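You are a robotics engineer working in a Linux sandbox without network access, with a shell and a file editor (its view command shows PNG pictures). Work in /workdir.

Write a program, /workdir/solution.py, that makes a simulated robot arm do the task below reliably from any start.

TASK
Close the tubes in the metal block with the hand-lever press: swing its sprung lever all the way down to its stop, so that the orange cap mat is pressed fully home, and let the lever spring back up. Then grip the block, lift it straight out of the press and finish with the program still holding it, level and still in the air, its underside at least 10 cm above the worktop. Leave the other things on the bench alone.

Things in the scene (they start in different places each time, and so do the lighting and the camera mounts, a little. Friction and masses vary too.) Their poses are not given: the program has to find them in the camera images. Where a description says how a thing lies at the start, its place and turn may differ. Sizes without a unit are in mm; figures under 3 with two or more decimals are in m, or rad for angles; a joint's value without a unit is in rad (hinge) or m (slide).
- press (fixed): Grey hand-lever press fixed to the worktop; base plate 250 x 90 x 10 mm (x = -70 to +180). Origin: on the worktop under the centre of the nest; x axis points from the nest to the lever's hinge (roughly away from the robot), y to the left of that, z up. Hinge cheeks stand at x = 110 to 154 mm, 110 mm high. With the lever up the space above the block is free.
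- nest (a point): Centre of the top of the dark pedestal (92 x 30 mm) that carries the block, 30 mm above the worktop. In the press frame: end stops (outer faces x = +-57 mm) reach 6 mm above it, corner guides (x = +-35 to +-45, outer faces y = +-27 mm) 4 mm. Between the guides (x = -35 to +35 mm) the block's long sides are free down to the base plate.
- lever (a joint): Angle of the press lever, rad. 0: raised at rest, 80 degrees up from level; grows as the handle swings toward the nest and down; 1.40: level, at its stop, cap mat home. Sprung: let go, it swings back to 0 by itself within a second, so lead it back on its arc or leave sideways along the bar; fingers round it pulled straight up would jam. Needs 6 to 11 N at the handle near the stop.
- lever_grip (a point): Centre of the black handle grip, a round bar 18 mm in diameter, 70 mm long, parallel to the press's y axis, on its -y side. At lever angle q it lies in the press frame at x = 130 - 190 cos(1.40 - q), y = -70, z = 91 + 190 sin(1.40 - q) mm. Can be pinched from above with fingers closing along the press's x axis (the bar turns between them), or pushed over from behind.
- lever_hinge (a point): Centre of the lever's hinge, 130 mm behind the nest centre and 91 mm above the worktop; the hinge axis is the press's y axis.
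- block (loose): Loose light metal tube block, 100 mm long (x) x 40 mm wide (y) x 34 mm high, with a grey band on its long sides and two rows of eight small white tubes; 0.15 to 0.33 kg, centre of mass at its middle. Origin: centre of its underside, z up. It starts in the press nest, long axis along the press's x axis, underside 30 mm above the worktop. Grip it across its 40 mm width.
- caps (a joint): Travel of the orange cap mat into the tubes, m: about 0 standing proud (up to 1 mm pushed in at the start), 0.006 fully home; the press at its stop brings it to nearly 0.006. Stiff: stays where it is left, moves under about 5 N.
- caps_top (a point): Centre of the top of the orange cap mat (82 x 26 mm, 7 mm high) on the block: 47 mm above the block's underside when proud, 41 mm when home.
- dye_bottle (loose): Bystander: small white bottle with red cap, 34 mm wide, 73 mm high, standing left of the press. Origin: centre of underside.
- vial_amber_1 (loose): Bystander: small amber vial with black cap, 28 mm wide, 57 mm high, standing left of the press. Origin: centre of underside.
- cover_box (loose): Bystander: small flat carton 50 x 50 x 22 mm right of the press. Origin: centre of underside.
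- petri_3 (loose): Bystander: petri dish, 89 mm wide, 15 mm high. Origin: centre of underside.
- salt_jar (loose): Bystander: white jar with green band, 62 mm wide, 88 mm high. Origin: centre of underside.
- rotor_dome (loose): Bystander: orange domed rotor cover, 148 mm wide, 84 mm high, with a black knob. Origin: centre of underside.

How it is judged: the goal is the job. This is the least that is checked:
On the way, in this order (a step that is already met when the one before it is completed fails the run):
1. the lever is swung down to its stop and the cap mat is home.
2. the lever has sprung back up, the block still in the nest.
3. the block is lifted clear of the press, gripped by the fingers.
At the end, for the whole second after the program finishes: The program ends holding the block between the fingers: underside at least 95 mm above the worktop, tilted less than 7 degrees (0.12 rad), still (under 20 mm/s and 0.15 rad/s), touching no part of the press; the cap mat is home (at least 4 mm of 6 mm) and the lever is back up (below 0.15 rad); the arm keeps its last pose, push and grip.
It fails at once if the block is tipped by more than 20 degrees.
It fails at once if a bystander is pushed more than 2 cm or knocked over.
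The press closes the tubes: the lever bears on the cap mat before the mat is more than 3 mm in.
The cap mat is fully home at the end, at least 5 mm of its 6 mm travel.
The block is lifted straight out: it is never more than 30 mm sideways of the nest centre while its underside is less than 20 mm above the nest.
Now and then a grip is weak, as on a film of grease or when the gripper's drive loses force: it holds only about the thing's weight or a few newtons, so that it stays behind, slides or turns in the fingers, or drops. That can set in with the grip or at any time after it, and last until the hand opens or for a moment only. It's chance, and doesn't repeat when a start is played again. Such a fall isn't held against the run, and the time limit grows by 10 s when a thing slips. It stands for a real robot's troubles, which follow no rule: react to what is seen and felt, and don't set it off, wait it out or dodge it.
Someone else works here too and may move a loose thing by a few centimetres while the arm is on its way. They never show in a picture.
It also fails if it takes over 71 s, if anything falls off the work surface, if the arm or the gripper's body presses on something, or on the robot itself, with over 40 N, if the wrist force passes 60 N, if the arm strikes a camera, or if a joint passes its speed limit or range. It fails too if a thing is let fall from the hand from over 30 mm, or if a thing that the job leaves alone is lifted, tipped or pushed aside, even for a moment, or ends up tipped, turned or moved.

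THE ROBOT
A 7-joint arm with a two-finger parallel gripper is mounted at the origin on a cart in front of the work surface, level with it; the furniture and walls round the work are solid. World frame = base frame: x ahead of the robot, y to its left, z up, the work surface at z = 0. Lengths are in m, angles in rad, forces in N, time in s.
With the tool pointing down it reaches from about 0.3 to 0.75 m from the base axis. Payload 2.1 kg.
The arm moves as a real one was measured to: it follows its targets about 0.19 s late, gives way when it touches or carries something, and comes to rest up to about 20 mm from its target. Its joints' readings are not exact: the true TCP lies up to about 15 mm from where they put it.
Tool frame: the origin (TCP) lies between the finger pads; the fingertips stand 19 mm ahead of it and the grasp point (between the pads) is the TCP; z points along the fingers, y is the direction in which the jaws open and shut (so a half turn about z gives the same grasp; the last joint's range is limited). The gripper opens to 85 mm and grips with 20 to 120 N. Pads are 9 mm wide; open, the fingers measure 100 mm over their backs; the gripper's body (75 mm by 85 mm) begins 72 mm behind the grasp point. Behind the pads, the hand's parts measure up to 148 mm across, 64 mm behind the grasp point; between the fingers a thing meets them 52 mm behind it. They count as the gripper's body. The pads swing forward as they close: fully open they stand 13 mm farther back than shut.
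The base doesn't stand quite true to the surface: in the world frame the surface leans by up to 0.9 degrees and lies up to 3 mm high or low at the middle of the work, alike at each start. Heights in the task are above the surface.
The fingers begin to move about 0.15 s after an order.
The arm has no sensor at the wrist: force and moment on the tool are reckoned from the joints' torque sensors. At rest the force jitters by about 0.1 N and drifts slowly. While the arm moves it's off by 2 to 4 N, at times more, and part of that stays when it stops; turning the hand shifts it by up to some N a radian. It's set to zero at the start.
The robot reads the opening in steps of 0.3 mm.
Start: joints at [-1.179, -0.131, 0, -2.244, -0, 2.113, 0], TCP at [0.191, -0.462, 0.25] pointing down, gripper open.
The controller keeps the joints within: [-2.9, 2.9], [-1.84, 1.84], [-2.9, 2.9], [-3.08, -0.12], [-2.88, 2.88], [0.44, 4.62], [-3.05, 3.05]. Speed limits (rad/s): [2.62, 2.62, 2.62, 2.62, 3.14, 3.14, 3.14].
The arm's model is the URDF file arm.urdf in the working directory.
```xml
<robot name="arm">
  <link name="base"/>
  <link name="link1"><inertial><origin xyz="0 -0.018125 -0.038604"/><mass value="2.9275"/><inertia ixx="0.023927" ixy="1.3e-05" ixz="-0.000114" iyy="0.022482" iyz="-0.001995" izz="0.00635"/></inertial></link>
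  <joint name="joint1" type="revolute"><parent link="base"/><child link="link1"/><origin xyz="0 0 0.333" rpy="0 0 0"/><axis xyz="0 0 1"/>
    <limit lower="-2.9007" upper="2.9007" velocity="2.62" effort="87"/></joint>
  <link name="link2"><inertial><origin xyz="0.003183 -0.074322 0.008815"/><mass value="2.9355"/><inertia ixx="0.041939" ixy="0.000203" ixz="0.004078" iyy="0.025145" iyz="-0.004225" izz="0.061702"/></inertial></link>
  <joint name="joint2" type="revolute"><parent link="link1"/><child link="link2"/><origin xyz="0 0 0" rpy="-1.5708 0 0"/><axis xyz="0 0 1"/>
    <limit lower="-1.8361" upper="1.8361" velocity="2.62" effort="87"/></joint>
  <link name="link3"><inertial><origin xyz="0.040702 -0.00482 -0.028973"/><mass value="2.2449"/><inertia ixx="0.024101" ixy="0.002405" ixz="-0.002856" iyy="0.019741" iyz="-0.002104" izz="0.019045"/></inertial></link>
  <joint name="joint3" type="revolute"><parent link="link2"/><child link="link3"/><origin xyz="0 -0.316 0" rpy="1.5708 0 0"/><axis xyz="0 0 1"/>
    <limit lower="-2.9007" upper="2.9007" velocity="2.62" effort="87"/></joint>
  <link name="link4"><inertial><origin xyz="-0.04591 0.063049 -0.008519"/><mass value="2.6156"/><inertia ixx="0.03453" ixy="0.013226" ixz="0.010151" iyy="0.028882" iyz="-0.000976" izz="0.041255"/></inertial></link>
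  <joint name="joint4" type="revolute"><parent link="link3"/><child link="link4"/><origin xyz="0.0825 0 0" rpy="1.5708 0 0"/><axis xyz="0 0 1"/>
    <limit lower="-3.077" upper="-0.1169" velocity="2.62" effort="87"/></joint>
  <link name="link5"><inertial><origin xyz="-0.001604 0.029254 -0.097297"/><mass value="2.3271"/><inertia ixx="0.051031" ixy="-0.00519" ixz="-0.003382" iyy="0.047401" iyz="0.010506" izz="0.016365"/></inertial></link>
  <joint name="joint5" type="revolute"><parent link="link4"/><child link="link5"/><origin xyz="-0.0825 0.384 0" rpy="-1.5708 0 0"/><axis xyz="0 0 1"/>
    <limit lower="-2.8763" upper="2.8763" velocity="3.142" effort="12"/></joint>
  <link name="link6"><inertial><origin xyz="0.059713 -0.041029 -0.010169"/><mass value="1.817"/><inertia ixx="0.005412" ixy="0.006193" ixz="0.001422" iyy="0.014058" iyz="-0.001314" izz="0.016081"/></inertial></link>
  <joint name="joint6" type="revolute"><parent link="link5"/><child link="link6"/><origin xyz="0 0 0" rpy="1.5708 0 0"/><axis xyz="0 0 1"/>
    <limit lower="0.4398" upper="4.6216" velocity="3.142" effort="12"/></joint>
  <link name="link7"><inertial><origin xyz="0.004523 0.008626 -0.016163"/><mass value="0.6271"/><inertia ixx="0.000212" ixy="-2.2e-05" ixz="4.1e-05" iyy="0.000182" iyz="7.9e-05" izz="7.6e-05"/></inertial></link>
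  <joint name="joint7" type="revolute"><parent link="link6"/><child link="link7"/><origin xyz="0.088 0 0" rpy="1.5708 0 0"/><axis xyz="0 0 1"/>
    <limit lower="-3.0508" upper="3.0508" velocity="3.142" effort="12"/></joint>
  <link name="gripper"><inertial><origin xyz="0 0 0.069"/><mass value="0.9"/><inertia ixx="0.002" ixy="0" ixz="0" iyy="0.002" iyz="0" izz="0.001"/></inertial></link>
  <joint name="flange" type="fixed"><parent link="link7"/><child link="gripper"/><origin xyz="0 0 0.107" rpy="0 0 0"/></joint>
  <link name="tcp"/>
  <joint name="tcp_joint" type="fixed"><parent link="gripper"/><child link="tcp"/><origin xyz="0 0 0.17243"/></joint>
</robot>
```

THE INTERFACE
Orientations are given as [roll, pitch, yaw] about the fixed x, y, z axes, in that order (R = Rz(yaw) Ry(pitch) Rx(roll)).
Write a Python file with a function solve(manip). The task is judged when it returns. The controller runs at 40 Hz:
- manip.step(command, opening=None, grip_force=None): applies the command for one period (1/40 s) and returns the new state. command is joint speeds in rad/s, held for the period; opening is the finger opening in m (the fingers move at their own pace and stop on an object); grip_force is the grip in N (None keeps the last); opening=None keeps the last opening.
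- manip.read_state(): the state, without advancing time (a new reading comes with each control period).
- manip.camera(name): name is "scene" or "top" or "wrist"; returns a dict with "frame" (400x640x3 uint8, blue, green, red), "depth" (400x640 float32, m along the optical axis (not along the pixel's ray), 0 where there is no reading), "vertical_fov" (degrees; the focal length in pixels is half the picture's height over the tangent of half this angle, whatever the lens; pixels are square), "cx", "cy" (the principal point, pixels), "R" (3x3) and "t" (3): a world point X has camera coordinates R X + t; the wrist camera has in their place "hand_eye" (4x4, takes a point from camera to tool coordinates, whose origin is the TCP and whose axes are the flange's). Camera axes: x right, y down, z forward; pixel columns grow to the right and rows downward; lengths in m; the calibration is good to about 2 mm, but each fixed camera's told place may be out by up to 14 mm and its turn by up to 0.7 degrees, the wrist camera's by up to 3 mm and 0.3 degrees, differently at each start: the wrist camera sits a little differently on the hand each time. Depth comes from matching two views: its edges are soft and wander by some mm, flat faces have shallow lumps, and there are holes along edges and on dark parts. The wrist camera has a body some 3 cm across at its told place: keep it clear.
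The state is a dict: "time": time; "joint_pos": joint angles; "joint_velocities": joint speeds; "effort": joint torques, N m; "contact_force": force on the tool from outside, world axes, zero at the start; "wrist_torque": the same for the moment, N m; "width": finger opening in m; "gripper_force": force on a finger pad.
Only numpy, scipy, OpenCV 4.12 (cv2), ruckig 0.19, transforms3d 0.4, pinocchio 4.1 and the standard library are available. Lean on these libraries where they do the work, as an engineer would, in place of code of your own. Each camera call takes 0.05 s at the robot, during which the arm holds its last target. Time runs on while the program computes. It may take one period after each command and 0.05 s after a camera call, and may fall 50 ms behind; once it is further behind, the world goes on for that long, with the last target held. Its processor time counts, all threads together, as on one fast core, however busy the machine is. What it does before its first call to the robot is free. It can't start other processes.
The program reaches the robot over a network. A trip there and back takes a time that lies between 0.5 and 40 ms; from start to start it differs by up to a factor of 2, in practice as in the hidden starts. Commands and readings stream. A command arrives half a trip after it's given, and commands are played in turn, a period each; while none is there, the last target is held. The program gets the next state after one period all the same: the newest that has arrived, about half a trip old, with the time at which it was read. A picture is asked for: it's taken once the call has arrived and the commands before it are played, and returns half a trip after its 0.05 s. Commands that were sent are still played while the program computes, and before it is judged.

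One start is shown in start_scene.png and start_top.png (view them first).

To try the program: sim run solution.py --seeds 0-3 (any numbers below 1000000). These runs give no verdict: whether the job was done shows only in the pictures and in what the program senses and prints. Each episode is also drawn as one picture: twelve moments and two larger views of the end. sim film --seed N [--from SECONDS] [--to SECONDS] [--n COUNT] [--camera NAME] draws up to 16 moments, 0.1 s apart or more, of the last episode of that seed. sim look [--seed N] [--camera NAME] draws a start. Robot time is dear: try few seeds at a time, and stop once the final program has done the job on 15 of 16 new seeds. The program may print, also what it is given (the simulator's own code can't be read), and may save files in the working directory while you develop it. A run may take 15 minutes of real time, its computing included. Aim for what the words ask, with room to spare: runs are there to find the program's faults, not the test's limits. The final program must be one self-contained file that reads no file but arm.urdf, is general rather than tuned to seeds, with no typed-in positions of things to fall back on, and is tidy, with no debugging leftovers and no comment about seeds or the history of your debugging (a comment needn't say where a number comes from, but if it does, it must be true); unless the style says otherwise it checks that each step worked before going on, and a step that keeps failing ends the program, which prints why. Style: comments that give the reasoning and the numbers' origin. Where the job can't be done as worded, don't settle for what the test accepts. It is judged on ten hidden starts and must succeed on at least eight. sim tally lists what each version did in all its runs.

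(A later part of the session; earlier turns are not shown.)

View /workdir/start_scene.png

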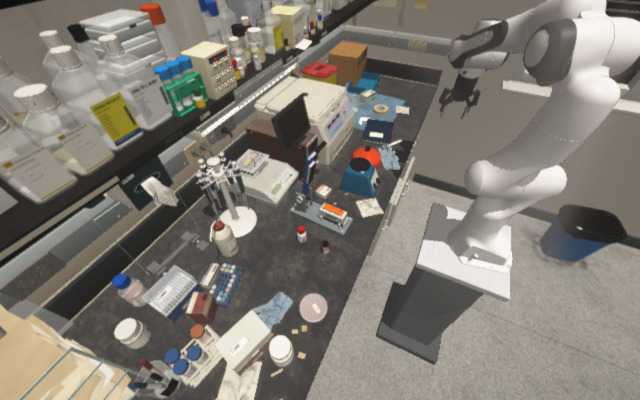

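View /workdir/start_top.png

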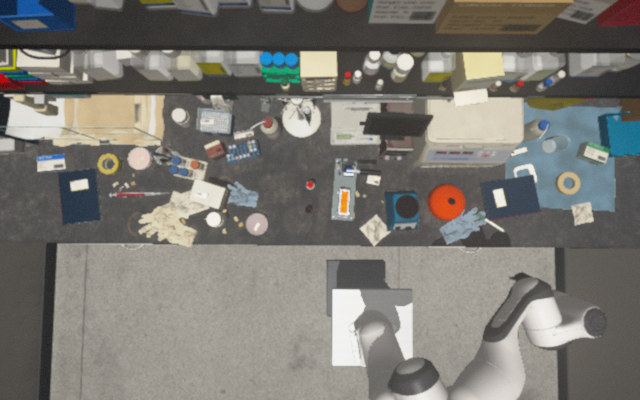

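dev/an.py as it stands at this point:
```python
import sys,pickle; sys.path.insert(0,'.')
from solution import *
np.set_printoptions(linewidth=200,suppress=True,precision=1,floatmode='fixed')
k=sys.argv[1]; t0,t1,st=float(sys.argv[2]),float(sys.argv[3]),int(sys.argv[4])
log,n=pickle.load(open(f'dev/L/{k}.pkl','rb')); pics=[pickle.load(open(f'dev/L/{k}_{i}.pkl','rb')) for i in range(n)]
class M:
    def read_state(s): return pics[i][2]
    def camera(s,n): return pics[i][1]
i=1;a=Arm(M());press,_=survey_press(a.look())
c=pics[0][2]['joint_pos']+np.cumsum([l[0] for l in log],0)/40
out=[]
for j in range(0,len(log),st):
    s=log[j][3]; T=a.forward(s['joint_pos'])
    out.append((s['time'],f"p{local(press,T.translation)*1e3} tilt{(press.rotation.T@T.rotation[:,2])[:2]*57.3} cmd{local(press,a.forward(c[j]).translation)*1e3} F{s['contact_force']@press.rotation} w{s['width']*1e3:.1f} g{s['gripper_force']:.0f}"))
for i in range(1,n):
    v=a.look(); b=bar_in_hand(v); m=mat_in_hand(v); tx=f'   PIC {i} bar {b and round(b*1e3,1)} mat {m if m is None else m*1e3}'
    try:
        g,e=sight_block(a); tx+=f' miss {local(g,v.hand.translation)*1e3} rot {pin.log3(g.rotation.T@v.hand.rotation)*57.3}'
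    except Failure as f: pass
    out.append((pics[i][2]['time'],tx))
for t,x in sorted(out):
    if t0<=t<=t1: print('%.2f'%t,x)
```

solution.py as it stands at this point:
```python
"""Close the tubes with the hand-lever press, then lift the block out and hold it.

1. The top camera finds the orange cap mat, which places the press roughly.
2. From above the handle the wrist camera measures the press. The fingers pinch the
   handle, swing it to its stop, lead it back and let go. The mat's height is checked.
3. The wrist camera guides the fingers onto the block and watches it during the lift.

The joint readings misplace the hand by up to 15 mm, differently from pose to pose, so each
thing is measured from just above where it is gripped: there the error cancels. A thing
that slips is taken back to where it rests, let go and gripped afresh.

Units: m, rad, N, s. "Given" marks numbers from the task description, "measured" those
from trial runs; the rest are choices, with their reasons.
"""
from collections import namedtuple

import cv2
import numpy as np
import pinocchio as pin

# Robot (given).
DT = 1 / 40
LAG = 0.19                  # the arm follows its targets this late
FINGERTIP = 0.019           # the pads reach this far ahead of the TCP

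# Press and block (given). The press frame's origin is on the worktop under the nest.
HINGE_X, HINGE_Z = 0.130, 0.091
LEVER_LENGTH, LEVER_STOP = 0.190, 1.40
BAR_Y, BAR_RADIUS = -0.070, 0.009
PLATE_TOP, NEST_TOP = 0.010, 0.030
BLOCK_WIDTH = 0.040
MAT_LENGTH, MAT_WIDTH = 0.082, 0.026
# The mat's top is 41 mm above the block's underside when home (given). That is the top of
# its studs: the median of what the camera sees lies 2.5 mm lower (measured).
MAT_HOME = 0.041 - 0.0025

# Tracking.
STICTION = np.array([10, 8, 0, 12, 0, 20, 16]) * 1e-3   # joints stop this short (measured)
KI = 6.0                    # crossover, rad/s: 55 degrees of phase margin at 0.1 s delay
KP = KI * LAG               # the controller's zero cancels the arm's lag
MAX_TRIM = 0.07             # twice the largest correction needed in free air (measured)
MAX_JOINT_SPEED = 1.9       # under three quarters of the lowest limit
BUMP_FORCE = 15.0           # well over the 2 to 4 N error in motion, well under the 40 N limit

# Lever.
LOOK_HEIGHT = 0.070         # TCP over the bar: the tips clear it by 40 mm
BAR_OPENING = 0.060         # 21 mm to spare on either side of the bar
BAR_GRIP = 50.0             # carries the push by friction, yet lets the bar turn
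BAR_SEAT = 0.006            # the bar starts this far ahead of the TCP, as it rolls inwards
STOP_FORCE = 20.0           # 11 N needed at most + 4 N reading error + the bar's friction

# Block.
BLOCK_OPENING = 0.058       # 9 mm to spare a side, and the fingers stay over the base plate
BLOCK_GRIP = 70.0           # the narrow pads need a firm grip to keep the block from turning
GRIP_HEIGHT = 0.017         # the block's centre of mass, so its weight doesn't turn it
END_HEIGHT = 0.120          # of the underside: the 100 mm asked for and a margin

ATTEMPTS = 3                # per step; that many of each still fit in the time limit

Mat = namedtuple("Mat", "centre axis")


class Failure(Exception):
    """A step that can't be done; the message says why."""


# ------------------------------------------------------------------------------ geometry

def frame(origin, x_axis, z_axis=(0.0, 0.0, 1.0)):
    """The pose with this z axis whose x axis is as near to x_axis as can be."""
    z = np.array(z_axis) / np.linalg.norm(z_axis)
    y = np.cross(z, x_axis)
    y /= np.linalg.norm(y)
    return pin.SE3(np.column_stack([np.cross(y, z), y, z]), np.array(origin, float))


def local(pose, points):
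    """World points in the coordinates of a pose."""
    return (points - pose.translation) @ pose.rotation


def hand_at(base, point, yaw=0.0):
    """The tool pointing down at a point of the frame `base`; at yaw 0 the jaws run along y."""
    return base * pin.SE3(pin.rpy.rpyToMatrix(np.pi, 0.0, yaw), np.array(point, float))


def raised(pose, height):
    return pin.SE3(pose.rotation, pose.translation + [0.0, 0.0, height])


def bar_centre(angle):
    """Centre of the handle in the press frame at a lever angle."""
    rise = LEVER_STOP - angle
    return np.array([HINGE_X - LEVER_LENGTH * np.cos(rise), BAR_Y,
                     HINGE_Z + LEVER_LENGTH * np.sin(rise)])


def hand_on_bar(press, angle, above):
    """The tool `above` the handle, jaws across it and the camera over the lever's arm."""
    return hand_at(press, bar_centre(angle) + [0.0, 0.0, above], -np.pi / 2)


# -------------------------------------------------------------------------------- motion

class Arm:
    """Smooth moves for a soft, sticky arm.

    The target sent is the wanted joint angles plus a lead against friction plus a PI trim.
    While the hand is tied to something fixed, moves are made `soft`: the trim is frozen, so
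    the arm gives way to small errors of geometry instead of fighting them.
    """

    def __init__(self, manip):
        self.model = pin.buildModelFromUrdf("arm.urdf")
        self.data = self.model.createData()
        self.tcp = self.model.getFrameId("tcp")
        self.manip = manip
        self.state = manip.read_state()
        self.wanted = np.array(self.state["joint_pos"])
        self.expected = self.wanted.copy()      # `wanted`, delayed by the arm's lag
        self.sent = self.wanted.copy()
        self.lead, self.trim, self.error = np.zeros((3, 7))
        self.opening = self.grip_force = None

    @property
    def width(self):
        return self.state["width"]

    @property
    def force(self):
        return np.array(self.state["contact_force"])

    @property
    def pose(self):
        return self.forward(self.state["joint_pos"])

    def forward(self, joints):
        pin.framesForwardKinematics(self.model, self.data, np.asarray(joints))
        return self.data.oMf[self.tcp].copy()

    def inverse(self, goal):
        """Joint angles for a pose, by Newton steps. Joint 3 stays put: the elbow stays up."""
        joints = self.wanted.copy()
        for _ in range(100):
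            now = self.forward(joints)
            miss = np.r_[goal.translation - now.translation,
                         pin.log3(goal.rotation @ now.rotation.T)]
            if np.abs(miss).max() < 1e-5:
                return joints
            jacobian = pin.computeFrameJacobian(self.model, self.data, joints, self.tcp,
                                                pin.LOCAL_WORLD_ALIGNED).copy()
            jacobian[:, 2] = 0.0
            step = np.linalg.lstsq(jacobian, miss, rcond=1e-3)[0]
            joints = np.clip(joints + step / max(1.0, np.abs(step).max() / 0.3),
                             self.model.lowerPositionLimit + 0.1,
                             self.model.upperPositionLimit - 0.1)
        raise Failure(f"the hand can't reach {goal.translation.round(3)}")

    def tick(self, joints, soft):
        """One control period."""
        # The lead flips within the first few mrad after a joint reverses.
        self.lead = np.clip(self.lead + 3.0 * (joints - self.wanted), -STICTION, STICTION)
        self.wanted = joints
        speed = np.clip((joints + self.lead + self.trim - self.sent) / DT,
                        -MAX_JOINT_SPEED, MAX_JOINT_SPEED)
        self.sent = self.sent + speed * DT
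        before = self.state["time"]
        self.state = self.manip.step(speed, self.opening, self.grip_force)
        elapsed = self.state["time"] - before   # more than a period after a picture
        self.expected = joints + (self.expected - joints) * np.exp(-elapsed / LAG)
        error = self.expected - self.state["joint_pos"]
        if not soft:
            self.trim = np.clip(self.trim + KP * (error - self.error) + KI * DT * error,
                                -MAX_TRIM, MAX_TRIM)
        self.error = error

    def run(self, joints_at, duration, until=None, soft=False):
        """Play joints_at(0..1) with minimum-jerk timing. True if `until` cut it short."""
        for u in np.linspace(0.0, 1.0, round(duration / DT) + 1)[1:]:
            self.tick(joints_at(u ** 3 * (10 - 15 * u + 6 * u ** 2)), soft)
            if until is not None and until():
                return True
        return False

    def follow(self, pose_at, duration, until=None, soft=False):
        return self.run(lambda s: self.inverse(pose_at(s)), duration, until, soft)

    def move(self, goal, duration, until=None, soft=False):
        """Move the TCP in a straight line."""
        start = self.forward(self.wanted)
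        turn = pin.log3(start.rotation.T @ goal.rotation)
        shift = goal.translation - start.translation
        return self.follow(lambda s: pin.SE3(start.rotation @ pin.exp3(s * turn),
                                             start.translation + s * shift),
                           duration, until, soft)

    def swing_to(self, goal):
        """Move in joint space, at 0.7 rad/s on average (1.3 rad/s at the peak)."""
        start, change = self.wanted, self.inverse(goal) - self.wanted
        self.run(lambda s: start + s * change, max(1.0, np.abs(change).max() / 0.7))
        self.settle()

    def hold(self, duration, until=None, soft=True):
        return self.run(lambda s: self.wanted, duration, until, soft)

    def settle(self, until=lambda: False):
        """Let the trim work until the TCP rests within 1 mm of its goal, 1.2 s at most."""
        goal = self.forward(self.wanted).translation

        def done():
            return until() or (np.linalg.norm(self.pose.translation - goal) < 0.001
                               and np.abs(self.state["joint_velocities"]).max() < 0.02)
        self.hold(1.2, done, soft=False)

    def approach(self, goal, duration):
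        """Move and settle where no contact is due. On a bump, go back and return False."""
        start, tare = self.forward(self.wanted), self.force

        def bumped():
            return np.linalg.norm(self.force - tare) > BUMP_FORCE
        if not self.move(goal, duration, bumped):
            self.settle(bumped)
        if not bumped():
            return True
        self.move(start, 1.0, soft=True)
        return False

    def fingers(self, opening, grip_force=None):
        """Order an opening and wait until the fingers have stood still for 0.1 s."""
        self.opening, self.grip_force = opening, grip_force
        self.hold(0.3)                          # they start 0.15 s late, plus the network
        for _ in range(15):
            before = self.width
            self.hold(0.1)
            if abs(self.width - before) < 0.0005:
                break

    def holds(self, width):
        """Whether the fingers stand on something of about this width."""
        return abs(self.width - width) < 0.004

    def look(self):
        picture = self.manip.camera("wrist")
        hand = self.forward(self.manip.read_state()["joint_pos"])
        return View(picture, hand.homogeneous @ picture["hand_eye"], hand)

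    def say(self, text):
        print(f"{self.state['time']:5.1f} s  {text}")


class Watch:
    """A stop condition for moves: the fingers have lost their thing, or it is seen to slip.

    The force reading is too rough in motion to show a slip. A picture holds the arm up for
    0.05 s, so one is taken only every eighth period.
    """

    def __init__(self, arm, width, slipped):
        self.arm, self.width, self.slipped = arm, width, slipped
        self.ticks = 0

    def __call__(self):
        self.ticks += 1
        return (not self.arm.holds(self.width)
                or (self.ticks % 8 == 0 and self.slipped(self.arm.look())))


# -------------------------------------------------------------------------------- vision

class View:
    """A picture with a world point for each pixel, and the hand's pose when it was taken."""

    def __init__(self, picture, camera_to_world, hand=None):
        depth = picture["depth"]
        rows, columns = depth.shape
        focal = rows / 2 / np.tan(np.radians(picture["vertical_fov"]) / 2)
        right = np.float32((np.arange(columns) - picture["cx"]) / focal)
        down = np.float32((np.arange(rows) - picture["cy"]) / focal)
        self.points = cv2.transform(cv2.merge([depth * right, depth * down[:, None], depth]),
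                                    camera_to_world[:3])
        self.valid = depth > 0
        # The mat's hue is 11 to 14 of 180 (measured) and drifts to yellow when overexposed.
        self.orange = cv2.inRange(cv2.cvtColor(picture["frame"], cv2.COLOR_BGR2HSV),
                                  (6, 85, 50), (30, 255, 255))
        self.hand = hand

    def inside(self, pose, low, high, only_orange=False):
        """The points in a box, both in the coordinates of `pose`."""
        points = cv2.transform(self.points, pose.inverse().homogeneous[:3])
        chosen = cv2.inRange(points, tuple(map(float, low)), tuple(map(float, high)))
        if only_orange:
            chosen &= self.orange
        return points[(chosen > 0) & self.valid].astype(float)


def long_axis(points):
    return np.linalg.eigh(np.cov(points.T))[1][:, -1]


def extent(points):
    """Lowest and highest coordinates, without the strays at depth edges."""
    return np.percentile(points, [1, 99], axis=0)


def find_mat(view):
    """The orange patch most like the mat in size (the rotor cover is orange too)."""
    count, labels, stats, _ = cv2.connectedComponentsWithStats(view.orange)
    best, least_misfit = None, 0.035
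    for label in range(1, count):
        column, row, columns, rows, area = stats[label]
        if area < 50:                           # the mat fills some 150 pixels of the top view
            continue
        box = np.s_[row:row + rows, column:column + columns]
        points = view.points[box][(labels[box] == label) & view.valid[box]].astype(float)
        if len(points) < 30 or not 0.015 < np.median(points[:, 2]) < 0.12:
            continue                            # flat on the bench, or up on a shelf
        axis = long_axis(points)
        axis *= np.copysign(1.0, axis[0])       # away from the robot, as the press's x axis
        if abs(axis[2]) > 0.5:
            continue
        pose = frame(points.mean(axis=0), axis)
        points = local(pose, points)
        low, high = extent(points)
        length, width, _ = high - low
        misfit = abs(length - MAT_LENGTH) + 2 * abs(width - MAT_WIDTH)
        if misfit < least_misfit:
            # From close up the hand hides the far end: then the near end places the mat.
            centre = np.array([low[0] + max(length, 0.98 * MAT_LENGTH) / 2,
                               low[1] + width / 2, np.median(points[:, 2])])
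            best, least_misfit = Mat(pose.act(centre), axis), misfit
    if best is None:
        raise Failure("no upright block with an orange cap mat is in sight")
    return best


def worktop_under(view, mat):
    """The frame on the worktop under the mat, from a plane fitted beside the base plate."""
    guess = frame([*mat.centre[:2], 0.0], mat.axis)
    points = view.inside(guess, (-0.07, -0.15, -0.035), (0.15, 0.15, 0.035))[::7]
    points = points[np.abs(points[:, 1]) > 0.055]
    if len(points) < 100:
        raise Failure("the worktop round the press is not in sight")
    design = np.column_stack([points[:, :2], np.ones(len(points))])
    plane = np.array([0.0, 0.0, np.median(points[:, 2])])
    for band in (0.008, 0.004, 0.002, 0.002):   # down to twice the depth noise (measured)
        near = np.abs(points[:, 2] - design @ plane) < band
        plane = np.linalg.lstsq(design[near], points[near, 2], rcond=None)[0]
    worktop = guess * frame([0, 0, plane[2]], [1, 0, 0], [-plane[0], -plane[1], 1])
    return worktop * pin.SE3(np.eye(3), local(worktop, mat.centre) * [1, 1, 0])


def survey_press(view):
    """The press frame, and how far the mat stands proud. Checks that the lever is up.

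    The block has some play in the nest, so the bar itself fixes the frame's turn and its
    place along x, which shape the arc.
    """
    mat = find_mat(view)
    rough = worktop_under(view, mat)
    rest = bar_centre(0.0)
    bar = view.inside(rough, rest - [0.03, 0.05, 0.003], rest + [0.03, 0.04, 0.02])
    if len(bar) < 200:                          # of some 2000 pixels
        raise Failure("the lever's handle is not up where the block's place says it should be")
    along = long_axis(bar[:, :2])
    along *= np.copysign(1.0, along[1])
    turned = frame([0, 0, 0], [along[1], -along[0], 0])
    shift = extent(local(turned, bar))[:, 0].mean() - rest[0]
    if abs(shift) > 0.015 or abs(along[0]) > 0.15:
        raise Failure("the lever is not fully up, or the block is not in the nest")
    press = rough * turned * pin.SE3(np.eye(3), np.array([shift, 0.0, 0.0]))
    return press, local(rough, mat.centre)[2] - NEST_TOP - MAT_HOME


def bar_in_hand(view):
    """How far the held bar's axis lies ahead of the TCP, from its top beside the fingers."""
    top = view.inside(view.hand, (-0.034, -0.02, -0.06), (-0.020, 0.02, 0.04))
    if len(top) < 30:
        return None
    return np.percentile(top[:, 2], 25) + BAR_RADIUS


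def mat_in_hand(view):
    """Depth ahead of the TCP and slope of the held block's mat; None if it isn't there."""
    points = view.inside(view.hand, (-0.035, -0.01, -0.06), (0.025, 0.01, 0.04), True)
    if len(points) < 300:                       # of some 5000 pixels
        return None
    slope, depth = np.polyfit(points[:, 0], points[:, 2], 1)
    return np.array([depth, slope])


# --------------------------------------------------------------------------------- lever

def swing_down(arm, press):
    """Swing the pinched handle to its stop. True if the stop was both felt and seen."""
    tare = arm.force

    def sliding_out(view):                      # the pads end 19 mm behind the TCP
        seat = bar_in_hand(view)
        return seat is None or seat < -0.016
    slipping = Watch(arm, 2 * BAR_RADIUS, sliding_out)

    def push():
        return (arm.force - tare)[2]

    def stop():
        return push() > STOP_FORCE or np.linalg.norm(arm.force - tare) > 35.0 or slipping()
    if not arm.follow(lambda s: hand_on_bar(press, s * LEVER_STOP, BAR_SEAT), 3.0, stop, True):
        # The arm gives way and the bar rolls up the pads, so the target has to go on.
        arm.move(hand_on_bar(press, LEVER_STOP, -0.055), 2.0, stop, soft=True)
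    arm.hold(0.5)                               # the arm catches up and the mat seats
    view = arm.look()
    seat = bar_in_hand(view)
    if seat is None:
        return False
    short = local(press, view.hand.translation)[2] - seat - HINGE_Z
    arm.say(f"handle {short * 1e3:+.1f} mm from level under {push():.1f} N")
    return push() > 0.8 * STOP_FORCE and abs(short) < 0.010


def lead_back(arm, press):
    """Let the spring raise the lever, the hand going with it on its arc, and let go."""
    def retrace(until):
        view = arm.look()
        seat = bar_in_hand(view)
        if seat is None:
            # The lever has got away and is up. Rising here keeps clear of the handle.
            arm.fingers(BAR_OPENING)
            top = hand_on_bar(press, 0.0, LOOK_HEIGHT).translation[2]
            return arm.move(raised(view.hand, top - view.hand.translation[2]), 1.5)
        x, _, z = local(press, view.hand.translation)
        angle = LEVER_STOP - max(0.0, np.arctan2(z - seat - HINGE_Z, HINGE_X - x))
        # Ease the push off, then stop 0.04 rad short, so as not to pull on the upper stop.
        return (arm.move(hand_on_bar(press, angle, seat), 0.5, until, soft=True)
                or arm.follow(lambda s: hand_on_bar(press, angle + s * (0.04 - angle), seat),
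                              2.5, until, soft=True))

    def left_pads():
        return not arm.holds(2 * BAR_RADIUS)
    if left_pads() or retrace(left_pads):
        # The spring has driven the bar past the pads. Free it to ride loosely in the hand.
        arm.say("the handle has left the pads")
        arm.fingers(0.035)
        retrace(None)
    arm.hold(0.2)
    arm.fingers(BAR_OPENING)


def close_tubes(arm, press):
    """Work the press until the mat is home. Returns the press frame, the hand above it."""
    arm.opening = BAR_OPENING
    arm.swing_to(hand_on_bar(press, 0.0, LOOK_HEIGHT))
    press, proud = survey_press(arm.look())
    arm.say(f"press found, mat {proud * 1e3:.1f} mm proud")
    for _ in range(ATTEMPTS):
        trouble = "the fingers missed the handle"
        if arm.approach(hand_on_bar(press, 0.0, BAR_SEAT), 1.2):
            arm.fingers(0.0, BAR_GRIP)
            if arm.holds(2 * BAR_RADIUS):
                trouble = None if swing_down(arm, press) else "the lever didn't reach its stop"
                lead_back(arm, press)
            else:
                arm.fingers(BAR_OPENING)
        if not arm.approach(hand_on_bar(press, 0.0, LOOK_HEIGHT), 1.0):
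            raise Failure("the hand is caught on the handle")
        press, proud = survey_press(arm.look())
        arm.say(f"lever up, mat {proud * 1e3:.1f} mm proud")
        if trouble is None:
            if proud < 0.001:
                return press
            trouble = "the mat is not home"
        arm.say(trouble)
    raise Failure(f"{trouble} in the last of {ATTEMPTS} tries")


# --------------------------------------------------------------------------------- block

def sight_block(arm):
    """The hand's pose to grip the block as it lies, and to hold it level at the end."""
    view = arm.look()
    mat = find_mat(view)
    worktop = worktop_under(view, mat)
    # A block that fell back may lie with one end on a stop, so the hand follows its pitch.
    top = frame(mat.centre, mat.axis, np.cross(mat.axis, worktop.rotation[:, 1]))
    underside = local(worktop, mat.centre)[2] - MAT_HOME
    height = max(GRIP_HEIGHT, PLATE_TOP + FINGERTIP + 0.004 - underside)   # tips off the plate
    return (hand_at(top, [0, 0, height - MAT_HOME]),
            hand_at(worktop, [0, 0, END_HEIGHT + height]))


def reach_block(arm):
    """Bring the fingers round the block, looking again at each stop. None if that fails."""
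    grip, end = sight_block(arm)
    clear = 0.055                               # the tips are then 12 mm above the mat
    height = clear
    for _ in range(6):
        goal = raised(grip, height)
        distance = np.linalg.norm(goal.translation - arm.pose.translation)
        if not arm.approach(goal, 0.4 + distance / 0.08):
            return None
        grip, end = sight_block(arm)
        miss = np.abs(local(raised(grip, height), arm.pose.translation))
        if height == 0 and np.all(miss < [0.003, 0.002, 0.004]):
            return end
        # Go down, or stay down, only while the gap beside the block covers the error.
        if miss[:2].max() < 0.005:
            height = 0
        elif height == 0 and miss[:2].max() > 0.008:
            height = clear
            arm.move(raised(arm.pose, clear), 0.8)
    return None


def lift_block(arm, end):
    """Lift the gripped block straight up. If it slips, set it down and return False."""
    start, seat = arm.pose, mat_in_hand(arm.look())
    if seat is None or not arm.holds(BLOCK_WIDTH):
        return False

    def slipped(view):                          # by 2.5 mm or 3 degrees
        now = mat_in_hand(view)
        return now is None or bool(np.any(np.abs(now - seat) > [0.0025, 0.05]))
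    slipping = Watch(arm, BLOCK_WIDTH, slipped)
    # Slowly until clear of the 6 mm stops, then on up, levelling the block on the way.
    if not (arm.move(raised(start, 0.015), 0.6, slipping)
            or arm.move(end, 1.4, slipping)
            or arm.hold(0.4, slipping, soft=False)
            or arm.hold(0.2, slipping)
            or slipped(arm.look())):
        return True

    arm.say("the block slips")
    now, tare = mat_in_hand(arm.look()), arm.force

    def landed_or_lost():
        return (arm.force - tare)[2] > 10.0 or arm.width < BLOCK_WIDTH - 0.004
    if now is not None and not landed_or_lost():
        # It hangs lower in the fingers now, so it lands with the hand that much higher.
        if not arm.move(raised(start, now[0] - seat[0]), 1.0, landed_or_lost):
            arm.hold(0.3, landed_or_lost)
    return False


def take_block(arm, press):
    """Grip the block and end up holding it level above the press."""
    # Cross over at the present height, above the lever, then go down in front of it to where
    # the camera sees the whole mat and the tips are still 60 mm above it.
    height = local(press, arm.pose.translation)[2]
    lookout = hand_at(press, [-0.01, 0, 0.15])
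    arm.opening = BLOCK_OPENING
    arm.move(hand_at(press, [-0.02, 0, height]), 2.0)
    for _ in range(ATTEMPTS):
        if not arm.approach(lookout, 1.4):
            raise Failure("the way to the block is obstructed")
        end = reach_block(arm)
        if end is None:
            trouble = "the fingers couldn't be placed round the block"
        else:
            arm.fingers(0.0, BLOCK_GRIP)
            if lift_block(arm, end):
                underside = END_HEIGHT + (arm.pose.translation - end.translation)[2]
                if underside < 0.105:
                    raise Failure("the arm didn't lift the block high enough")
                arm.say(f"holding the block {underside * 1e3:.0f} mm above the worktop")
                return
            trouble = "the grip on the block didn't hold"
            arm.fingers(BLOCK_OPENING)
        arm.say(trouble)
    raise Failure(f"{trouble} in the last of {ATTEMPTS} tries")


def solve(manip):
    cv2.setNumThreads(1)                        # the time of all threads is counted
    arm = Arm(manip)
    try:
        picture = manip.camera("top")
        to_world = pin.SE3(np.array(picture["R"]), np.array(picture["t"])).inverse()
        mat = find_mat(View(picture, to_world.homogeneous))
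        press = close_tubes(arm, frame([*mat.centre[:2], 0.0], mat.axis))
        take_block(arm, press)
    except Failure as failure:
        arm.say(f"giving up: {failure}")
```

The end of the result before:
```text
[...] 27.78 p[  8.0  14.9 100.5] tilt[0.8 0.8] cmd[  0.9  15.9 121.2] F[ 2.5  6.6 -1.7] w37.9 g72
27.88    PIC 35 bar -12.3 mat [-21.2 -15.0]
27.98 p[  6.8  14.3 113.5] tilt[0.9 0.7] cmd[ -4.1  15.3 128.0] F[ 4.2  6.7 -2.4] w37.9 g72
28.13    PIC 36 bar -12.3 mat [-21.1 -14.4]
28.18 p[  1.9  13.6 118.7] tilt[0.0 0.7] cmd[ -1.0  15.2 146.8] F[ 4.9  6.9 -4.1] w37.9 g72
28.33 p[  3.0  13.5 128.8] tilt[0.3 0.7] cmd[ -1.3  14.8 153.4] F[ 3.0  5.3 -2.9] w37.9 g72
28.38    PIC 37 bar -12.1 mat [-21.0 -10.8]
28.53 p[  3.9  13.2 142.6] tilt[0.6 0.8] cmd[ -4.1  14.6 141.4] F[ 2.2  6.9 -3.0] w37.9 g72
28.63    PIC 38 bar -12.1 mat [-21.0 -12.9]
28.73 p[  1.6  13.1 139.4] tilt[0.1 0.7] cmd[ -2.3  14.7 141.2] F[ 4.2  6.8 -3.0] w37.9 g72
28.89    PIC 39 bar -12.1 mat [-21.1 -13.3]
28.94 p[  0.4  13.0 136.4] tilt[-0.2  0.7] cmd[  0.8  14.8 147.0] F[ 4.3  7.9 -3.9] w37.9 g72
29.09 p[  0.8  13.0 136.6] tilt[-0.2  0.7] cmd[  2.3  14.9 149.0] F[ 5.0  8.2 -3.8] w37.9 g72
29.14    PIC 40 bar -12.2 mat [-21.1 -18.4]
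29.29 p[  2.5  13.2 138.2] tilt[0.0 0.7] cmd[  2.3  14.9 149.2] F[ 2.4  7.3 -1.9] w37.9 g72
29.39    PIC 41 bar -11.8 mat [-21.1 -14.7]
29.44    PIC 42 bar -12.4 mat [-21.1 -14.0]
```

```bash
cd /workdir; python3 - <<'E'
s=open('solution.py').read()
def r(a,b):
    global s
    assert s.count(a)==1,a
    s=s.replace(a,b)
r("from collections import namedtuple","from collections import deque, namedtuple")
r("""KI = 6.0                    # crossover, rad/s: 55 degrees of phase margin at 0.1 s delay
KP = KI * LAG               # the controller's zero cancels the arm's lag
""","""KP, KI = 0.4, 3.0           # at most half the gains at which the arm rings (measured)
""")
r("""        self.expected = self.wanted.copy()      # `wanted`, delayed by the arm's lag
""","""        self.midway = self.expected = self.wanted   # `wanted` after half and all of the lag
""")
r("""        self.opening = self.grip_force = None
""","""        self.opening = self.grip_force = None
        self.camera_offset = 0.0                # error of its told place along the jaws
""")
r("""        self.expected = joints + (self.expected - joints) * np.exp(-elapsed / LAG)
""","""        share = elapsed / (elapsed + LAG / 2)
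        self.midway = self.midway + share * (joints - self.midway)
        self.expected = self.expected + share * (self.midway - self.expected)
""")
r('''        """Whether the fingers stand on something of about this width."""
        return abs(self.width - width) < 0.004
''','''        """Whether the fingers grip a thing this wide. They read 2 to 3 mm less (measured)."""
        return -0.007 < self.width - width < 0.003
''')
r("""        return View(picture, hand.homogeneous @ picture["hand_eye"], hand)
""","""        hand_eye = np.array(picture["hand_eye"])
        hand_eye[1, 3] -= self.camera_offset
        return View(picture, hand.homogeneous @ hand_eye, hand)
""")
r("only every eighth period","only every sixth period"); r("self.ticks % 8","self.ticks % 6")
r('''def bar_in_hand(view):
    """How far the held bar's axis lies ahead of the TCP, from its top beside the fingers."""
    top = view.inside(view.hand, (-0.034, -0.02, -0.06), (-0.020, 0.02, 0.04))
    if len(top) < 30:
        return None
    return np.percentile(top[:, 2], 25) + BAR_RADIUS
''','''def bar_beside_fingers(view):
    """Points of the held bar between the fingers and the camera, in the tool frame."""
    points = view.inside(view.hand, (-0.034, -0.02, -0.06), (-0.020, 0.02, 0.04))
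    return points if len(points) >= 100 else None       # of some 800 pixels


def bar_in_hand(view):
    """How far the held bar's axis lies ahead of the TCP; None if it isn't there."""
    points = bar_beside_fingers(view)
    return None if points is None else np.percentile(points[:, 2], 25) + BAR_RADIUS
''')
r('''def swing_down(arm, press):''','''def centre_camera(arm):
    """The pinched bar lies midway between the jaws: that shows the camera's sideways error.

    Left in, those 3 mm would make one finger shove the block before the other arrives.
    """
    points = bar_beside_fingers(arm.look())
    if points is not None:
        arm.camera_offset = np.clip(arm.camera_offset + extent(points)[:, 1].mean(),
                                    -0.005, 0.005)


def swing_down(arm, press):''')
r('''    def stop():
        return push() > STOP_FORCE or np.linalg.norm(arm.force - tare) > 35.0 or slipping()
''','''    recent = deque([0.0], maxlen=5)             # a spike in the reading isn't the stop

    def stop():
        recent.append(push())
        jammed = np.linalg.norm(arm.force - tare) > 35.0        # the wrist's limit is 60 N
        return min(recent) > STOP_FORCE or jammed or slipping()
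''')
r("""        # Ease the push off, then stop 0.04 rad short, so as not to pull on the upper stop.
""","""        # Ease the push off first. Friction leaves the soft arm about 0.1 rad short of the top
        # (measured), and the spring does the rest when the fingers open.
""")
r("angle + s * (0.04 - angle)","(1 - s) * angle")
r("""    press, proud = survey_press(arm.look())
    arm.say(f"press found""","""    # The top camera's guess is some 3 cm out: move squarely over the bar and look again.
    press, _ = survey_press(arm.look())
    arm.swing_to(hand_on_bar(press, 0.0, LOOK_HEIGHT))
    press, proud = survey_press(arm.look())
    arm.say(f"press found""")
r("max(1.0, np.abs(change).max() / 0.7)","max(0.7, np.abs(change).max() / 0.7)")
r("""                trouble = None if swing""","""                centre_camera(arm)
                trouble = None if swing""")
r("arm.width < BLOCK_WIDTH - 0.004","arm.width < BLOCK_WIDTH - 0.007")
open('solution.py','w').write(s)
E
rm dev/L/*; cat solution.py dev/rec.py > dev/run.py; sim run dev/run.py --seeds 2-5 | tee dev/o.txt; for k in $(grep -oP 'log \K\d+' dev/o.txt); do echo $k;  python3 dev/an.py $k 17 60 6 | grep PIC | head -8; done;  python3 dev/an.py $k 19 60 6
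```

```text
seed 2: ran (32.77 s, 0.09 s of it while the program computed)
  peaks (forces smoothed over 0.04 s; joint_speed as a share of its limit): {'wrist_N': 32.99, 'joint_speed': 0.42}
  printed:
      4.9 s  press found, mat 5.3 mm proud
     13.5 s  handle +2.2 mm from level under 28.1 N
     18.7 s  lever up, mat 0.5 mm proud
     31.3 s  holding the block 120 mm above the worktop
    log 69905
seed 3: ran (34.45 s, 0.15 s of it while the program computed)
  peaks (forces smoothed over 0.04 s; joint_speed as a share of its limit): {'wrist_N': 33.42, 'joint_speed': 0.41}
  printed:
      5.3 s  press found, mat 5.5 mm proud
     14.2 s  handle +2.8 mm from level under 28.5 N
     20.3 s  lever up, mat 0.1 mm proud
     33.0 s  holding the block 120 mm above the worktop
    log 67905
seed 4: ran (35.25 s, 0.08 s of it while the program computed)
  peaks (forces smoothed over 0.04 s; joint_speed as a share of its limit): {'wrist_N': 28.91, 'joint_speed': 0.41}
  printed:
      6.0 s  press found, mat 5.5 mm proud
     14.7 s  handle +2.9 mm from level under 27.9 N
     19.8 s  lever up, mat 0.4 mm proud
     33.8 s  holding the block 120 mm above the worktop
    log 9369
seed 5: ran (32.78 s, 0.07 s of it while the program computed)
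  peaks (forces smoothed over 0.04 s; joint_speed as a share of its limit): {'wrist_N': 30.44, 'joint_speed': 0.41}
  printed:
      5.5 s  press found, mat 6.1 mm proud
     14.0 s  handle +2.9 mm from level under 21.3 N
     19.2 s  lever up, mat 0.4 mm proud
     31.4 s  holding the block 120 mm above the worktop
    log 74839
seed 2 drawn, picture: /workdir/pics/film_11_2.png
seed 3 drawn, picture: /workdir/pics/film_11_3.png
seed 4 drawn, picture: /workdir/pics/film_11_4.png
seed 5 drawn, picture: /workdir/pics/film_11_5.png
4 run
69905
18.73    PIC 34 bar None mat None miss [  95.1   70.7 -301.5] rot [ 0.4  0.5 90.1]
22.85    PIC 35 bar None mat None miss [-14.3  14.4 -99.7] rot [-0.7 -0.1 -0.2]
25.12    PIC 36 bar 41.1 mat [31.8 -5.0] miss [  3.1   0.5 -54.1] rot [-0.2 -0.0  0.5]
27.40    PIC 37 bar -12.5 mat [-21.8 -13.1] miss [ 1.1  1.3 -0.7] rot [-0.1 -0.7  0.1]
27.86    PIC 38 bar -12.4 mat [-21.7 -10.6] miss [ 0.9 -0.6 -1.0] rot [-0.1 -0.6  0.2]
28.06    PIC 39 bar -12.4 mat [-21.8 -17.4] miss [ 0.9 -0.6 -0.9] rot [-0.1 -0.8  0.3]
28.26    PIC 40 bar -12.5 mat [-21.8 -15.9] miss [ 0.9 -0.6 -0.9] rot [-0.1 -0.8  0.2]
28.46    PIC 41 bar -12.5 mat [-21.8 -20.6] miss [ 0.9 -0.6 -1.0] rot [-0.1 -0.9  0.3]
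67905
20.33    PIC 33 bar None mat None miss [  92.0   71.5 -302.3] rot [ 0.8  0.7 90.7]
24.43    PIC 34 bar None mat None miss [  -6.3   11.3 -100.3] rot [-0.7 -0.3 -0.0]
26.69    PIC 35 bar 40.9 mat [31.9 -8.6] miss [  3.4  -0.8 -54.2] rot [-0.1 -0.2  0.1]
29.02    PIC 36 bar -12.3 mat [-22.0 -17.1] miss [ 1.5 -0.9 -0.7] rot [-0.1 -0.6  0.8]
29.47    PIC 37 bar -12.2 mat [-21.8 -12.9] miss [ 1.5 -1.0 -0.9] rot [-0.1 -0.4  0.7]
29.67    PIC 38 bar -12.2 mat [-21.9 -18.8] miss [ 1.3 -1.0 -0.9] rot [-0.1 -0.7  0.6]
29.88    PIC 39 bar -12.3 mat [-21.9 -17.1] miss [ 1.4 -1.0 -0.9] rot [-0.1 -0.6  0.8]
30.07    PIC 40 bar -12.4 mat [-21.8 -13.0] miss [ 1.4 -0.9 -0.9] rot [-0.2 -0.5  0.7]
9369
19.88    PIC 33 bar None mat None miss [  95.4   68.6 -301.4] rot [ 0.4  0.4 89.4]
24.03    PIC 34 bar None mat None miss [  -5.8    9.3 -100.5] rot [-0.6 -0.2 -0.2]
26.28    PIC 35 bar 41.8 mat [33.9  7.3] miss [  4.2  -2.3 -56.0] rot [ 0.0  0.5 -0.2]
28.21    PIC 36 bar -13.2 mat [-22.9 -22.4] miss [1.4 0.7 0.1] rot [-0.2 -1.3  0.2]
29.88    PIC 37 bar -15.0 mat [-24.0   2.3] miss [1.9 0.1 1.2] rot [-0.0  0.1 -0.1]
30.33    PIC 38 bar -13.2 mat [-22.5  -2.3] miss [ 1.5 -1.0 -0.4] rot [ 0.1 -0.0 -0.2]
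30.54    PIC 39 bar -13.5 mat [-22.4   2.7] miss [ 1.6 -1.0 -0.4] rot [ 0.0  0.3 -0.3]
30.74    PIC 40 bar -13.3 mat [-22.3   3.1] miss [ 1.6 -1.0 -0.4] rot [ 0.0  0.3 -0.2]
74839
19.30    PIC 33 bar None mat None miss [  92.0   69.4 -303.1] rot [ 0.9  0.8 89.8]
23.43    PIC 34 bar None mat None miss [ -8.0  10.0 -99.8] rot [-0.6 -0.2  0.2]
25.65    PIC 35 bar 41.5 mat [32.9  2.5] miss [  3.0   2.0 -55.1] rot [-0.1  0.3 -0.0]
27.43    PIC 36 bar -12.7 mat [-21.8 -21.3] miss [ 0.8  2.7 -0.8] rot [-0.1 -1.2  0.0]
27.88    PIC 37 bar -12.8 mat [-22.1 -16.2] miss [ 0.4 -0.2 -0.8] rot [ 0.0 -0.9  1.3]
28.08    PIC 38 bar -12.6 mat [-21.8 -10.4] miss [ 0.5 -0.2 -0.9] rot [ 0.0 -0.7  1.2]
28.28    PIC 39 bar -12.7 mat [-22.1 -20.3] miss [ 0.3 -0.3 -0.9] rot [ 0.0 -1.2  1.1]
28.48    PIC 40 bar -12.6 mat [-22.0 -17.7] miss [ 0.3 -0.2 -0.8] rot [-0.1 -1.1  1.2]
19.12 p[ 97.3 -70.3 349.0] tilt[ 0.3 -0.0] cmd[ 91.9 -68.5 348.6] F[ 1.3 -1.0  0.0] w60.0 g0
19.30    PIC 33 bar None mat None miss [  92.0   69.4 -303.1] rot [ 0.9  0.8 89.8]
19.32 p[ 96.9 -71.3 348.7] tilt[ 0.1 -0.0] cmd[ 92.2 -68.6 348.3] F[ 1.8 -0.0  0.6] w60.0 g0
19.48 p[ 96.8 -71.5 348.4] tilt[ 0.1 -0.0] cmd[ 89.6 -66.6 344.7] F[ 3.2 -1.6  0.9] w58.6 g0
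19.62 p[ 95.4 -70.0 346.6] tilt[-0.3 -0.1] cmd[ 83.7 -60.5 338.5] F[ 4.6 -0.5  1.0] w58.0 g0
19.77 p[ 91.6 -64.6 341.4] tilt[-0.9 -0.2] cmd[ 82.8 -58.0 343.7] F[ 3.6 -0.5  0.5] w58.0 g0
19.93 p[ 90.0 -59.5 340.8] tilt[-0.9 -0.2] cmd[ 73.8 -54.5 348.5] F[ 1.6 -2.3  0.6] w58.0 g0
20.07 p[ 85.7 -56.2 344.3] tilt[-0.3 -0.0] cmd[ 54.7 -47.9 349.4] F[ 1.3 -0.4  0.3] w58.0 g0
20.23 p[ 71.0 -50.8 347.8] tilt[-0.2 -0.0] cmd[ 35.5 -38.6 348.5] F[ 0.7 -3.4 -0.2] w58.0 g0
20.38 p[ 51.3 -41.2 349.5] tilt[-0.2  0.0] cmd[ 18.8 -29.4 347.2] F[ 1.9 -1.8  1.5] w58.0 g0
20.52 p[ 32.1 -30.9 349.1] tilt[-0.1  0.1] cmd[  4.6 -21.3 346.6] F[-1.0 -1.7  0.1] w58.0 g0
20.68 p[ 15.8 -22.6 348.0] tilt[-0.2  0.1] cmd[ -7.4 -13.8 346.9] F[-1.5 -1.8 -0.3] w58.0 g0
20.82 p[  2.4 -15.4 347.5] tilt[-0.2  0.1] cmd[-16.7  -7.4 347.5] F[-1.3 -3.8  1.0] w58.0 g0
20.98 p[ -8.3  -8.9 347.9] tilt[-0.1  0.1] cmd[-22.6  -3.4 347.9] F[-1.3 -2.2  1.3] w58.0 g0
21.12 p[-15.9  -4.1 348.4] tilt[-0.1  0.1] cmd[-24.8  -1.8 348.0] F[-0.9 -4.6  0.8] w58.0 g0
21.27 p[-19.8  -2.1 348.7] tilt[-0.1  0.2] cmd[-24.6  -1.4 348.0] F[-0.0 -3.8  1.7] w58.0 g0
21.43 p[-20.6  -1.8 348.5] tilt[-0.1  0.2] cmd[-24.3  -1.1 346.1] F[-0.1 -2.0  0.4] w58.0 g0
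21.57 p[-20.8  -1.8 347.4] tilt[-0.1  0.2] cmd[-23.5  -1.7 329.4] F[-0.7 -3.1  0.6] w58.0 g0
21.73 p[-21.7  -1.8 338.3] tilt[-0.2  0.1] cmd[-21.2  -4.3 305.0] F[-1.4 -3.5  0.5] w58.0 g0
21.88 p[-20.4  -1.9 316.5] tilt[-0.1  0.2] cmd[-17.9  -8.5 271.9] F[-1.2 -2.8  1.1] w58.0 g0
22.02 p[-17.3  -3.5 284.1] tilt[-0.1  0.3] cmd[-16.3  -8.0 234.5] F[-0.6 -5.1  1.9] w58.0 g0
22.18 p[-15.0  -4.4 245.8] tilt[-0.2  0.3] cmd[-14.8  -5.7 199.6] F[-1.7 -3.9  0.8] w58.0 g0
22.32 p[-14.0  -3.5 208.2] tilt[-0.3  0.1] cmd[-12.7  -4.3 173.1] F[-0.1 -3.6  0.1] w58.0 g0
22.48 p[-12.8  -2.5 178.1] tilt[-0.4 -0.0] cmd[-11.2  -3.4 158.6] F[-2.7 -2.7 -1.0] w58.0 g0
22.62 p[-11.2  -1.6 159.5] tilt[-0.5 -0.1] cmd[-10.9  -3.1 155.1] F[-0.6 -2.5  0.4] w58.0 g0
22.77 p[-10.0  -0.9 153.3] tilt[-0.4 -0.1] cmd[-11.6  -3.1 155.5] F[-1.3 -1.8  1.1] w58.0 g0
22.93 p[ -9.2  -0.4 153.5] tilt[-0.2 -0.1] cmd[-12.6  -3.4 153.8] F[-1.1 -4.6 -0.1] w58.0 g0
23.07 p[ -9.0  -0.2 153.3] tilt[-0.1 -0.1] cmd[-13.6  -3.7 152.1] F[-1.5 -3.9 -0.7] w58.0 g0
23.23 p[ -9.8  -0.6 151.8] tilt[-0.1 -0.1] cmd[-14.1  -3.7 151.3] F[-0.8 -3.7  1.4] w58.0 g0
23.38 p[-10.7  -0.8 150.5] tilt[-0.1 -0.1] cmd[-14.1  -3.6 151.2] F[-2.1 -3.3  2.2] w58.0 g0
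23.43    PIC 34 bar None mat None miss [ -8.0  10.0 -99.8] rot [-0.6 -0.2  0.2]
23.57 p[-10.8  -0.7 150.1] tilt[-0.1 -0.1] cmd[-13.8  -3.2 150.0] F[-1.7 -3.1  1.4] w58.0 g0
23.73 p[-10.6  -0.5 150.0] tilt[ 0.0 -0.0] cmd[-12.1  -0.6 143.3] F[-2.6 -4.2  1.4] w58.0 g0
23.88 p[-10.3   0.6 147.7] tilt[0.3 0.1] cmd[ -7.5   4.3 131.3] F[-1.7 -4.3  0.4] w58.0 g0
24.02 p[ -7.9   3.5 139.8] tilt[0.7 0.3] cmd[ -0.7   9.9 118.8] F[-1.5 -3.6  1.2] w58.0 g0
24.18 p[ -4.8   6.6 125.9] tilt[1.0 0.5] cmd[  4.9  13.7 111.4] F[-0.4 -3.0  2.7] w58.0 g0
24.32 p[ -1.7   8.6 113.4] tilt[0.8 0.5] cmd[  4.8  14.0 108.4] F[-2.2 -2.1 -0.6] w58.0 g0
24.48 p[  0.7   9.6 107.5] tilt[0.5 0.4] cmd[  3.4  13.2 109.2] F[-1.5 -3.1 -0.4] w58.0 g0
24.62 p[  1.8  10.0 107.2] tilt[0.5 0.4] cmd[  1.7  12.3 108.8] F[-2.2 -3.7 -1.2] w58.0 g0
24.77 p[  1.9  10.0 107.2] tilt[0.5 0.4] cmd[  0.1  11.5 108.0] F[-1.7 -3.8 -1.0] w58.0 g0
24.93 p[  1.8  10.1 107.2] tilt[0.5 0.5] cmd[ -1.4  10.7 107.3] F[-1.7 -3.7 -1.8] w58.0 g0
25.07 p[  1.9   9.9 107.2] tilt[0.5 0.5] cmd[ -2.9   9.9 106.6] F[-0.1 -4.1 -1.5] w58.0 g0
25.23 p[  2.1   9.3 107.2] tilt[0.5 0.6] cmd[ -4.6   9.5 105.9] F[-0.3 -4.6 -1.0] w58.0 g0
25.38 p[  1.8   8.9 106.9] tilt[0.4 0.6] cmd[ -6.1   9.2 105.3] F[-0.8 -2.8 -1.0] w58.0 g0
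25.52 p[  0.7   8.7 106.0] tilt[0.3 0.6] cmd[ -7.0   9.1 105.2] F[-1.7 -3.2  0.5] w58.0 g0
25.65    PIC 35 bar 41.5 mat [32.9  2.5] miss [  3.0   2.0 -55.1] rot [-0.1  0.3 -0.0]
25.73 p[ -0.4   8.5 105.2] tilt[0.2 0.6] cmd[ -7.3   9.0 105.3] F[-0.8 -2.7  1.2] w58.0 g0
25.88 p[ -0.7   8.5 105.0] tilt[0.1 0.6] cmd[ -9.7   8.3 100.7] F[-1.4 -3.0  1.1] w58.0 g0
26.02 p[ -3.3   7.7 102.9] tilt[-0.1  0.5] cmd[-14.0   7.3  87.8] F[ 0.2 -3.3  0.9] w58.0 g0
26.18 p[-9.1  6.1 95.0] tilt[-0.8  0.3] cmd[-15.7   7.4  70.5] F[-0.5 -3.8  2.5] w58.0 g0
26.32 p[-12.3   5.8  80.0] tilt[-0.9  0.3] cmd[-11.5   9.3  57.9] F[-0.7 -4.2 -0.0] w58.0 g0
26.48 p[-11.6   6.7  63.8] tilt[-0.8  0.4] cmd[-7.7 11.0 51.0] F[-2.4 -2.5  1.0] w58.0 g0
26.62 p[-10.9   7.2  52.2] tilt[-0.6  0.5] cmd[-4.3 12.4 50.3] F[-2.0 -2.1 -1.0] w58.0 g0
26.77 p[-8.6  8.1 48.8] tilt[-0.5  0.5] cmd[-2.0 13.3 52.1] F[-2.4 -1.8  0.1] w58.0 g0
26.93 p[-4.5  9.6 51.2] tilt[-0.2  0.7] cmd[-1.9 13.4 51.6] F[-1.3 -1.6  0.0] w58.0 g0
27.07 p[-2.9 10.2 52.3] tilt[0.0 0.7] cmd[-2.7 13.2 50.2] F[ 0.1 -4.3 -1.0] w58.0 g0
27.23 p[-3.1 10.2 52.0] tilt[-0.0  0.7] cmd[-2.9 13.2 49.4] F[-1.2 -4.0 -0.8] w58.0 g0
27.38 p[-3.5 10.0 51.3] tilt[-0.1  0.7] cmd[-2.7 13.2 49.0] F[-1.6 -4.1 -0.0] w58.0 g0
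27.43    PIC 36 bar -12.7 mat [-21.8 -21.3] miss [ 0.8  2.7 -0.8] rot [-0.1 -1.2  0.0]
27.57 p[-3.8  9.9 50.5] tilt[-0.2  0.7] cmd[-2.7 13.2 49.0] F[-1.0 -3.1 -0.2] w58.0 g0
27.73 p[-3.3 11.5 51.2] tilt[-0.1  0.8] cmd[-2.7 13.2 49.0] F[ 0.3 -2.3 -0.7] w37.9 g72
27.88    PIC 37 bar -12.8 mat [-22.1 -16.2] miss [ 0.4 -0.2 -0.8] rot [ 0.0 -0.9  1.3]
27.93 p[-3.1 12.8 51.2] tilt[-0.0  0.8] cmd[-2.8 13.2 49.3] F[-1.8 -3.5  0.4] w37.9 g73
28.08    PIC 38 bar -12.6 mat [-21.8 -10.4] miss [ 0.5 -0.2 -0.9] rot [ 0.0 -0.7  1.2]
28.13 p[-2.9 12.5 51.3] tilt[-0.0  0.8] cmd[-4.2 13.9 59.3] F[-1.7 -3.7 -0.8] w37.9 g73
28.28    PIC 39 bar -12.7 mat [-22.1 -20.3] miss [ 0.3 -0.3 -0.9] rot [ 0.0 -1.2  1.1]
28.33 p[-3.5 12.6 51.4] tilt[-0.2  0.7] cmd[-7.7 14.3 68.0] F[-0.7 -4.1 -2.8] w37.9 g72
28.48    PIC 40 bar -12.6 mat [-22.0 -17.7] miss [ 0.3 -0.2 -0.8] rot [-0.1 -1.1  1.2]
28.53 p[-2.5 14.0 56.4] tilt[-0.3  0.7] cmd[-6.1 14.9 77.0] F[-0.2 -3.3 -0.4] w37.9 g72
28.68    PIC 41 bar -12.6 mat [-22.0 -18.2] miss [ 0.4 -0.3 -0.8] rot [ 0.0 -1.0  1.2]
28.73 p[-0.2 14.8 66.1] tilt[0.1 0.8] cmd[-7.5 13.9 76.4] F[ 0.0 -2.6 -1.4] w37.9 g72
28.88    PIC 42 bar -12.5 mat [-22.0 -20.4] miss [ 0.3 -0.3 -0.9] rot [ 0.1 -1.1  1.2]
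28.93 p[-0.2 14.7 68.8] tilt[0.1 0.8] cmd[-9.1 12.9 76.2] F[-2.1 -3.8 -2.9] w37.9 g72
29.08    PIC 43 bar -12.6 mat [-21.9 -15.2] miss [ 0.4 -0.3 -0.9] rot [ 0.0 -1.0  1.2]
29.13 p[-1.0 14.5 68.6] tilt[-0.1  0.8] cmd[-10.3  12.0  82.5] F[-1.5 -3.1 -3.5] w37.9 g72
29.29    PIC 44 bar -12.7 mat [-21.9 -14.0] miss [ 0.4 -0.2 -0.8] rot [-0.0 -0.9  1.2]
29.34 p[-1.8 14.0 72.2] tilt[-0.2  0.7] cmd[-10.5  11.4  96.2] F[-3.1 -3.2 -2.3] w37.9 g72
29.49    PIC 45 bar -12.8 mat [-22.1 -20.9] miss [ 0.2 -0.2 -0.8] rot [-0.0 -1.2  1.1]
29.54 p[-1.4 13.7 85.6] tilt[-0.0  0.7] cmd[ -8.9  11.5 113.0] F[-3.1 -4.0 -1.2] w37.9 g72
29.69    PIC 46 bar -12.6 mat [-22.1 -22.7]
29.74 p[ -0.5  13.4 104.3] tilt[0.4 0.9] cmd[ -7.5  11.6 128.1] F[-3.0 -2.9 -2.7] w37.9 g72
29.89    PIC 47 bar -12.6 mat [-22.1 -20.9]
29.94 p[ -1.8  12.4 120.1] tilt[0.5 0.9] cmd[ -9.4  10.8 137.4] F[-1.7 -3.8 -1.8] w37.9 g72
30.09    PIC 48 bar -12.7 mat [-22.0 -18.2]
30.14 p[ -4.0  11.3 129.2] tilt[0.3 0.8] cmd[ -9.7  10.6 145.0] F[-0.6 -4.5 -2.3] w37.9 g72
30.30    PIC 49 bar -12.6 mat [-21.9 -17.2]
30.35 p[ -4.9  10.9 135.5] tilt[0.2 0.8] cmd[ -9.5  10.5 149.3] F[-0.2 -1.8 -2.5] w37.9 g72
30.50    PIC 50 bar -12.5 mat [-22.0 -20.3]
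30.55 p[ -4.7  10.9 139.3] tilt[0.2 0.8] cmd[ -9.6  10.3 149.7] F[ 0.3 -2.4 -1.8] w37.9 g72
30.70    PIC 51 bar -12.5 mat [-22.0 -20.0]
30.75 p[ -5.0  10.8 139.7] tilt[0.1 0.8] cmd[ -9.5  10.2 149.7] F[-0.7 -2.2 -2.5] w37.9 g72
30.90    PIC 52 bar -12.6 mat [-22.1 -21.0]
30.95 p[ -5.2  10.7 139.6] tilt[0.1 0.8] cmd[ -9.2  10.1 149.9] F[-0.4 -2.5 -3.6] w37.9 g72
31.10    PIC 53 bar -12.6 mat [-22.0 -15.7]
31.15 p[ -5.1  10.8 139.8] tilt[0.0 0.8] cmd[ -9.1  10.1 150.1] F[-0.8 -2.2 -3.0] w37.9 g72
31.30    PIC 54 bar -12.7 mat [-22.0 -14.9]
31.35 p[ -5.0  10.8 140.1] tilt[0.0 0.8] cmd[ -9.1  10.1 150.1] F[-1.4 -2.7 -1.9] w37.9 g72
31.41    PIC 55 bar -12.6 mat [-22.0 -21.6]
```

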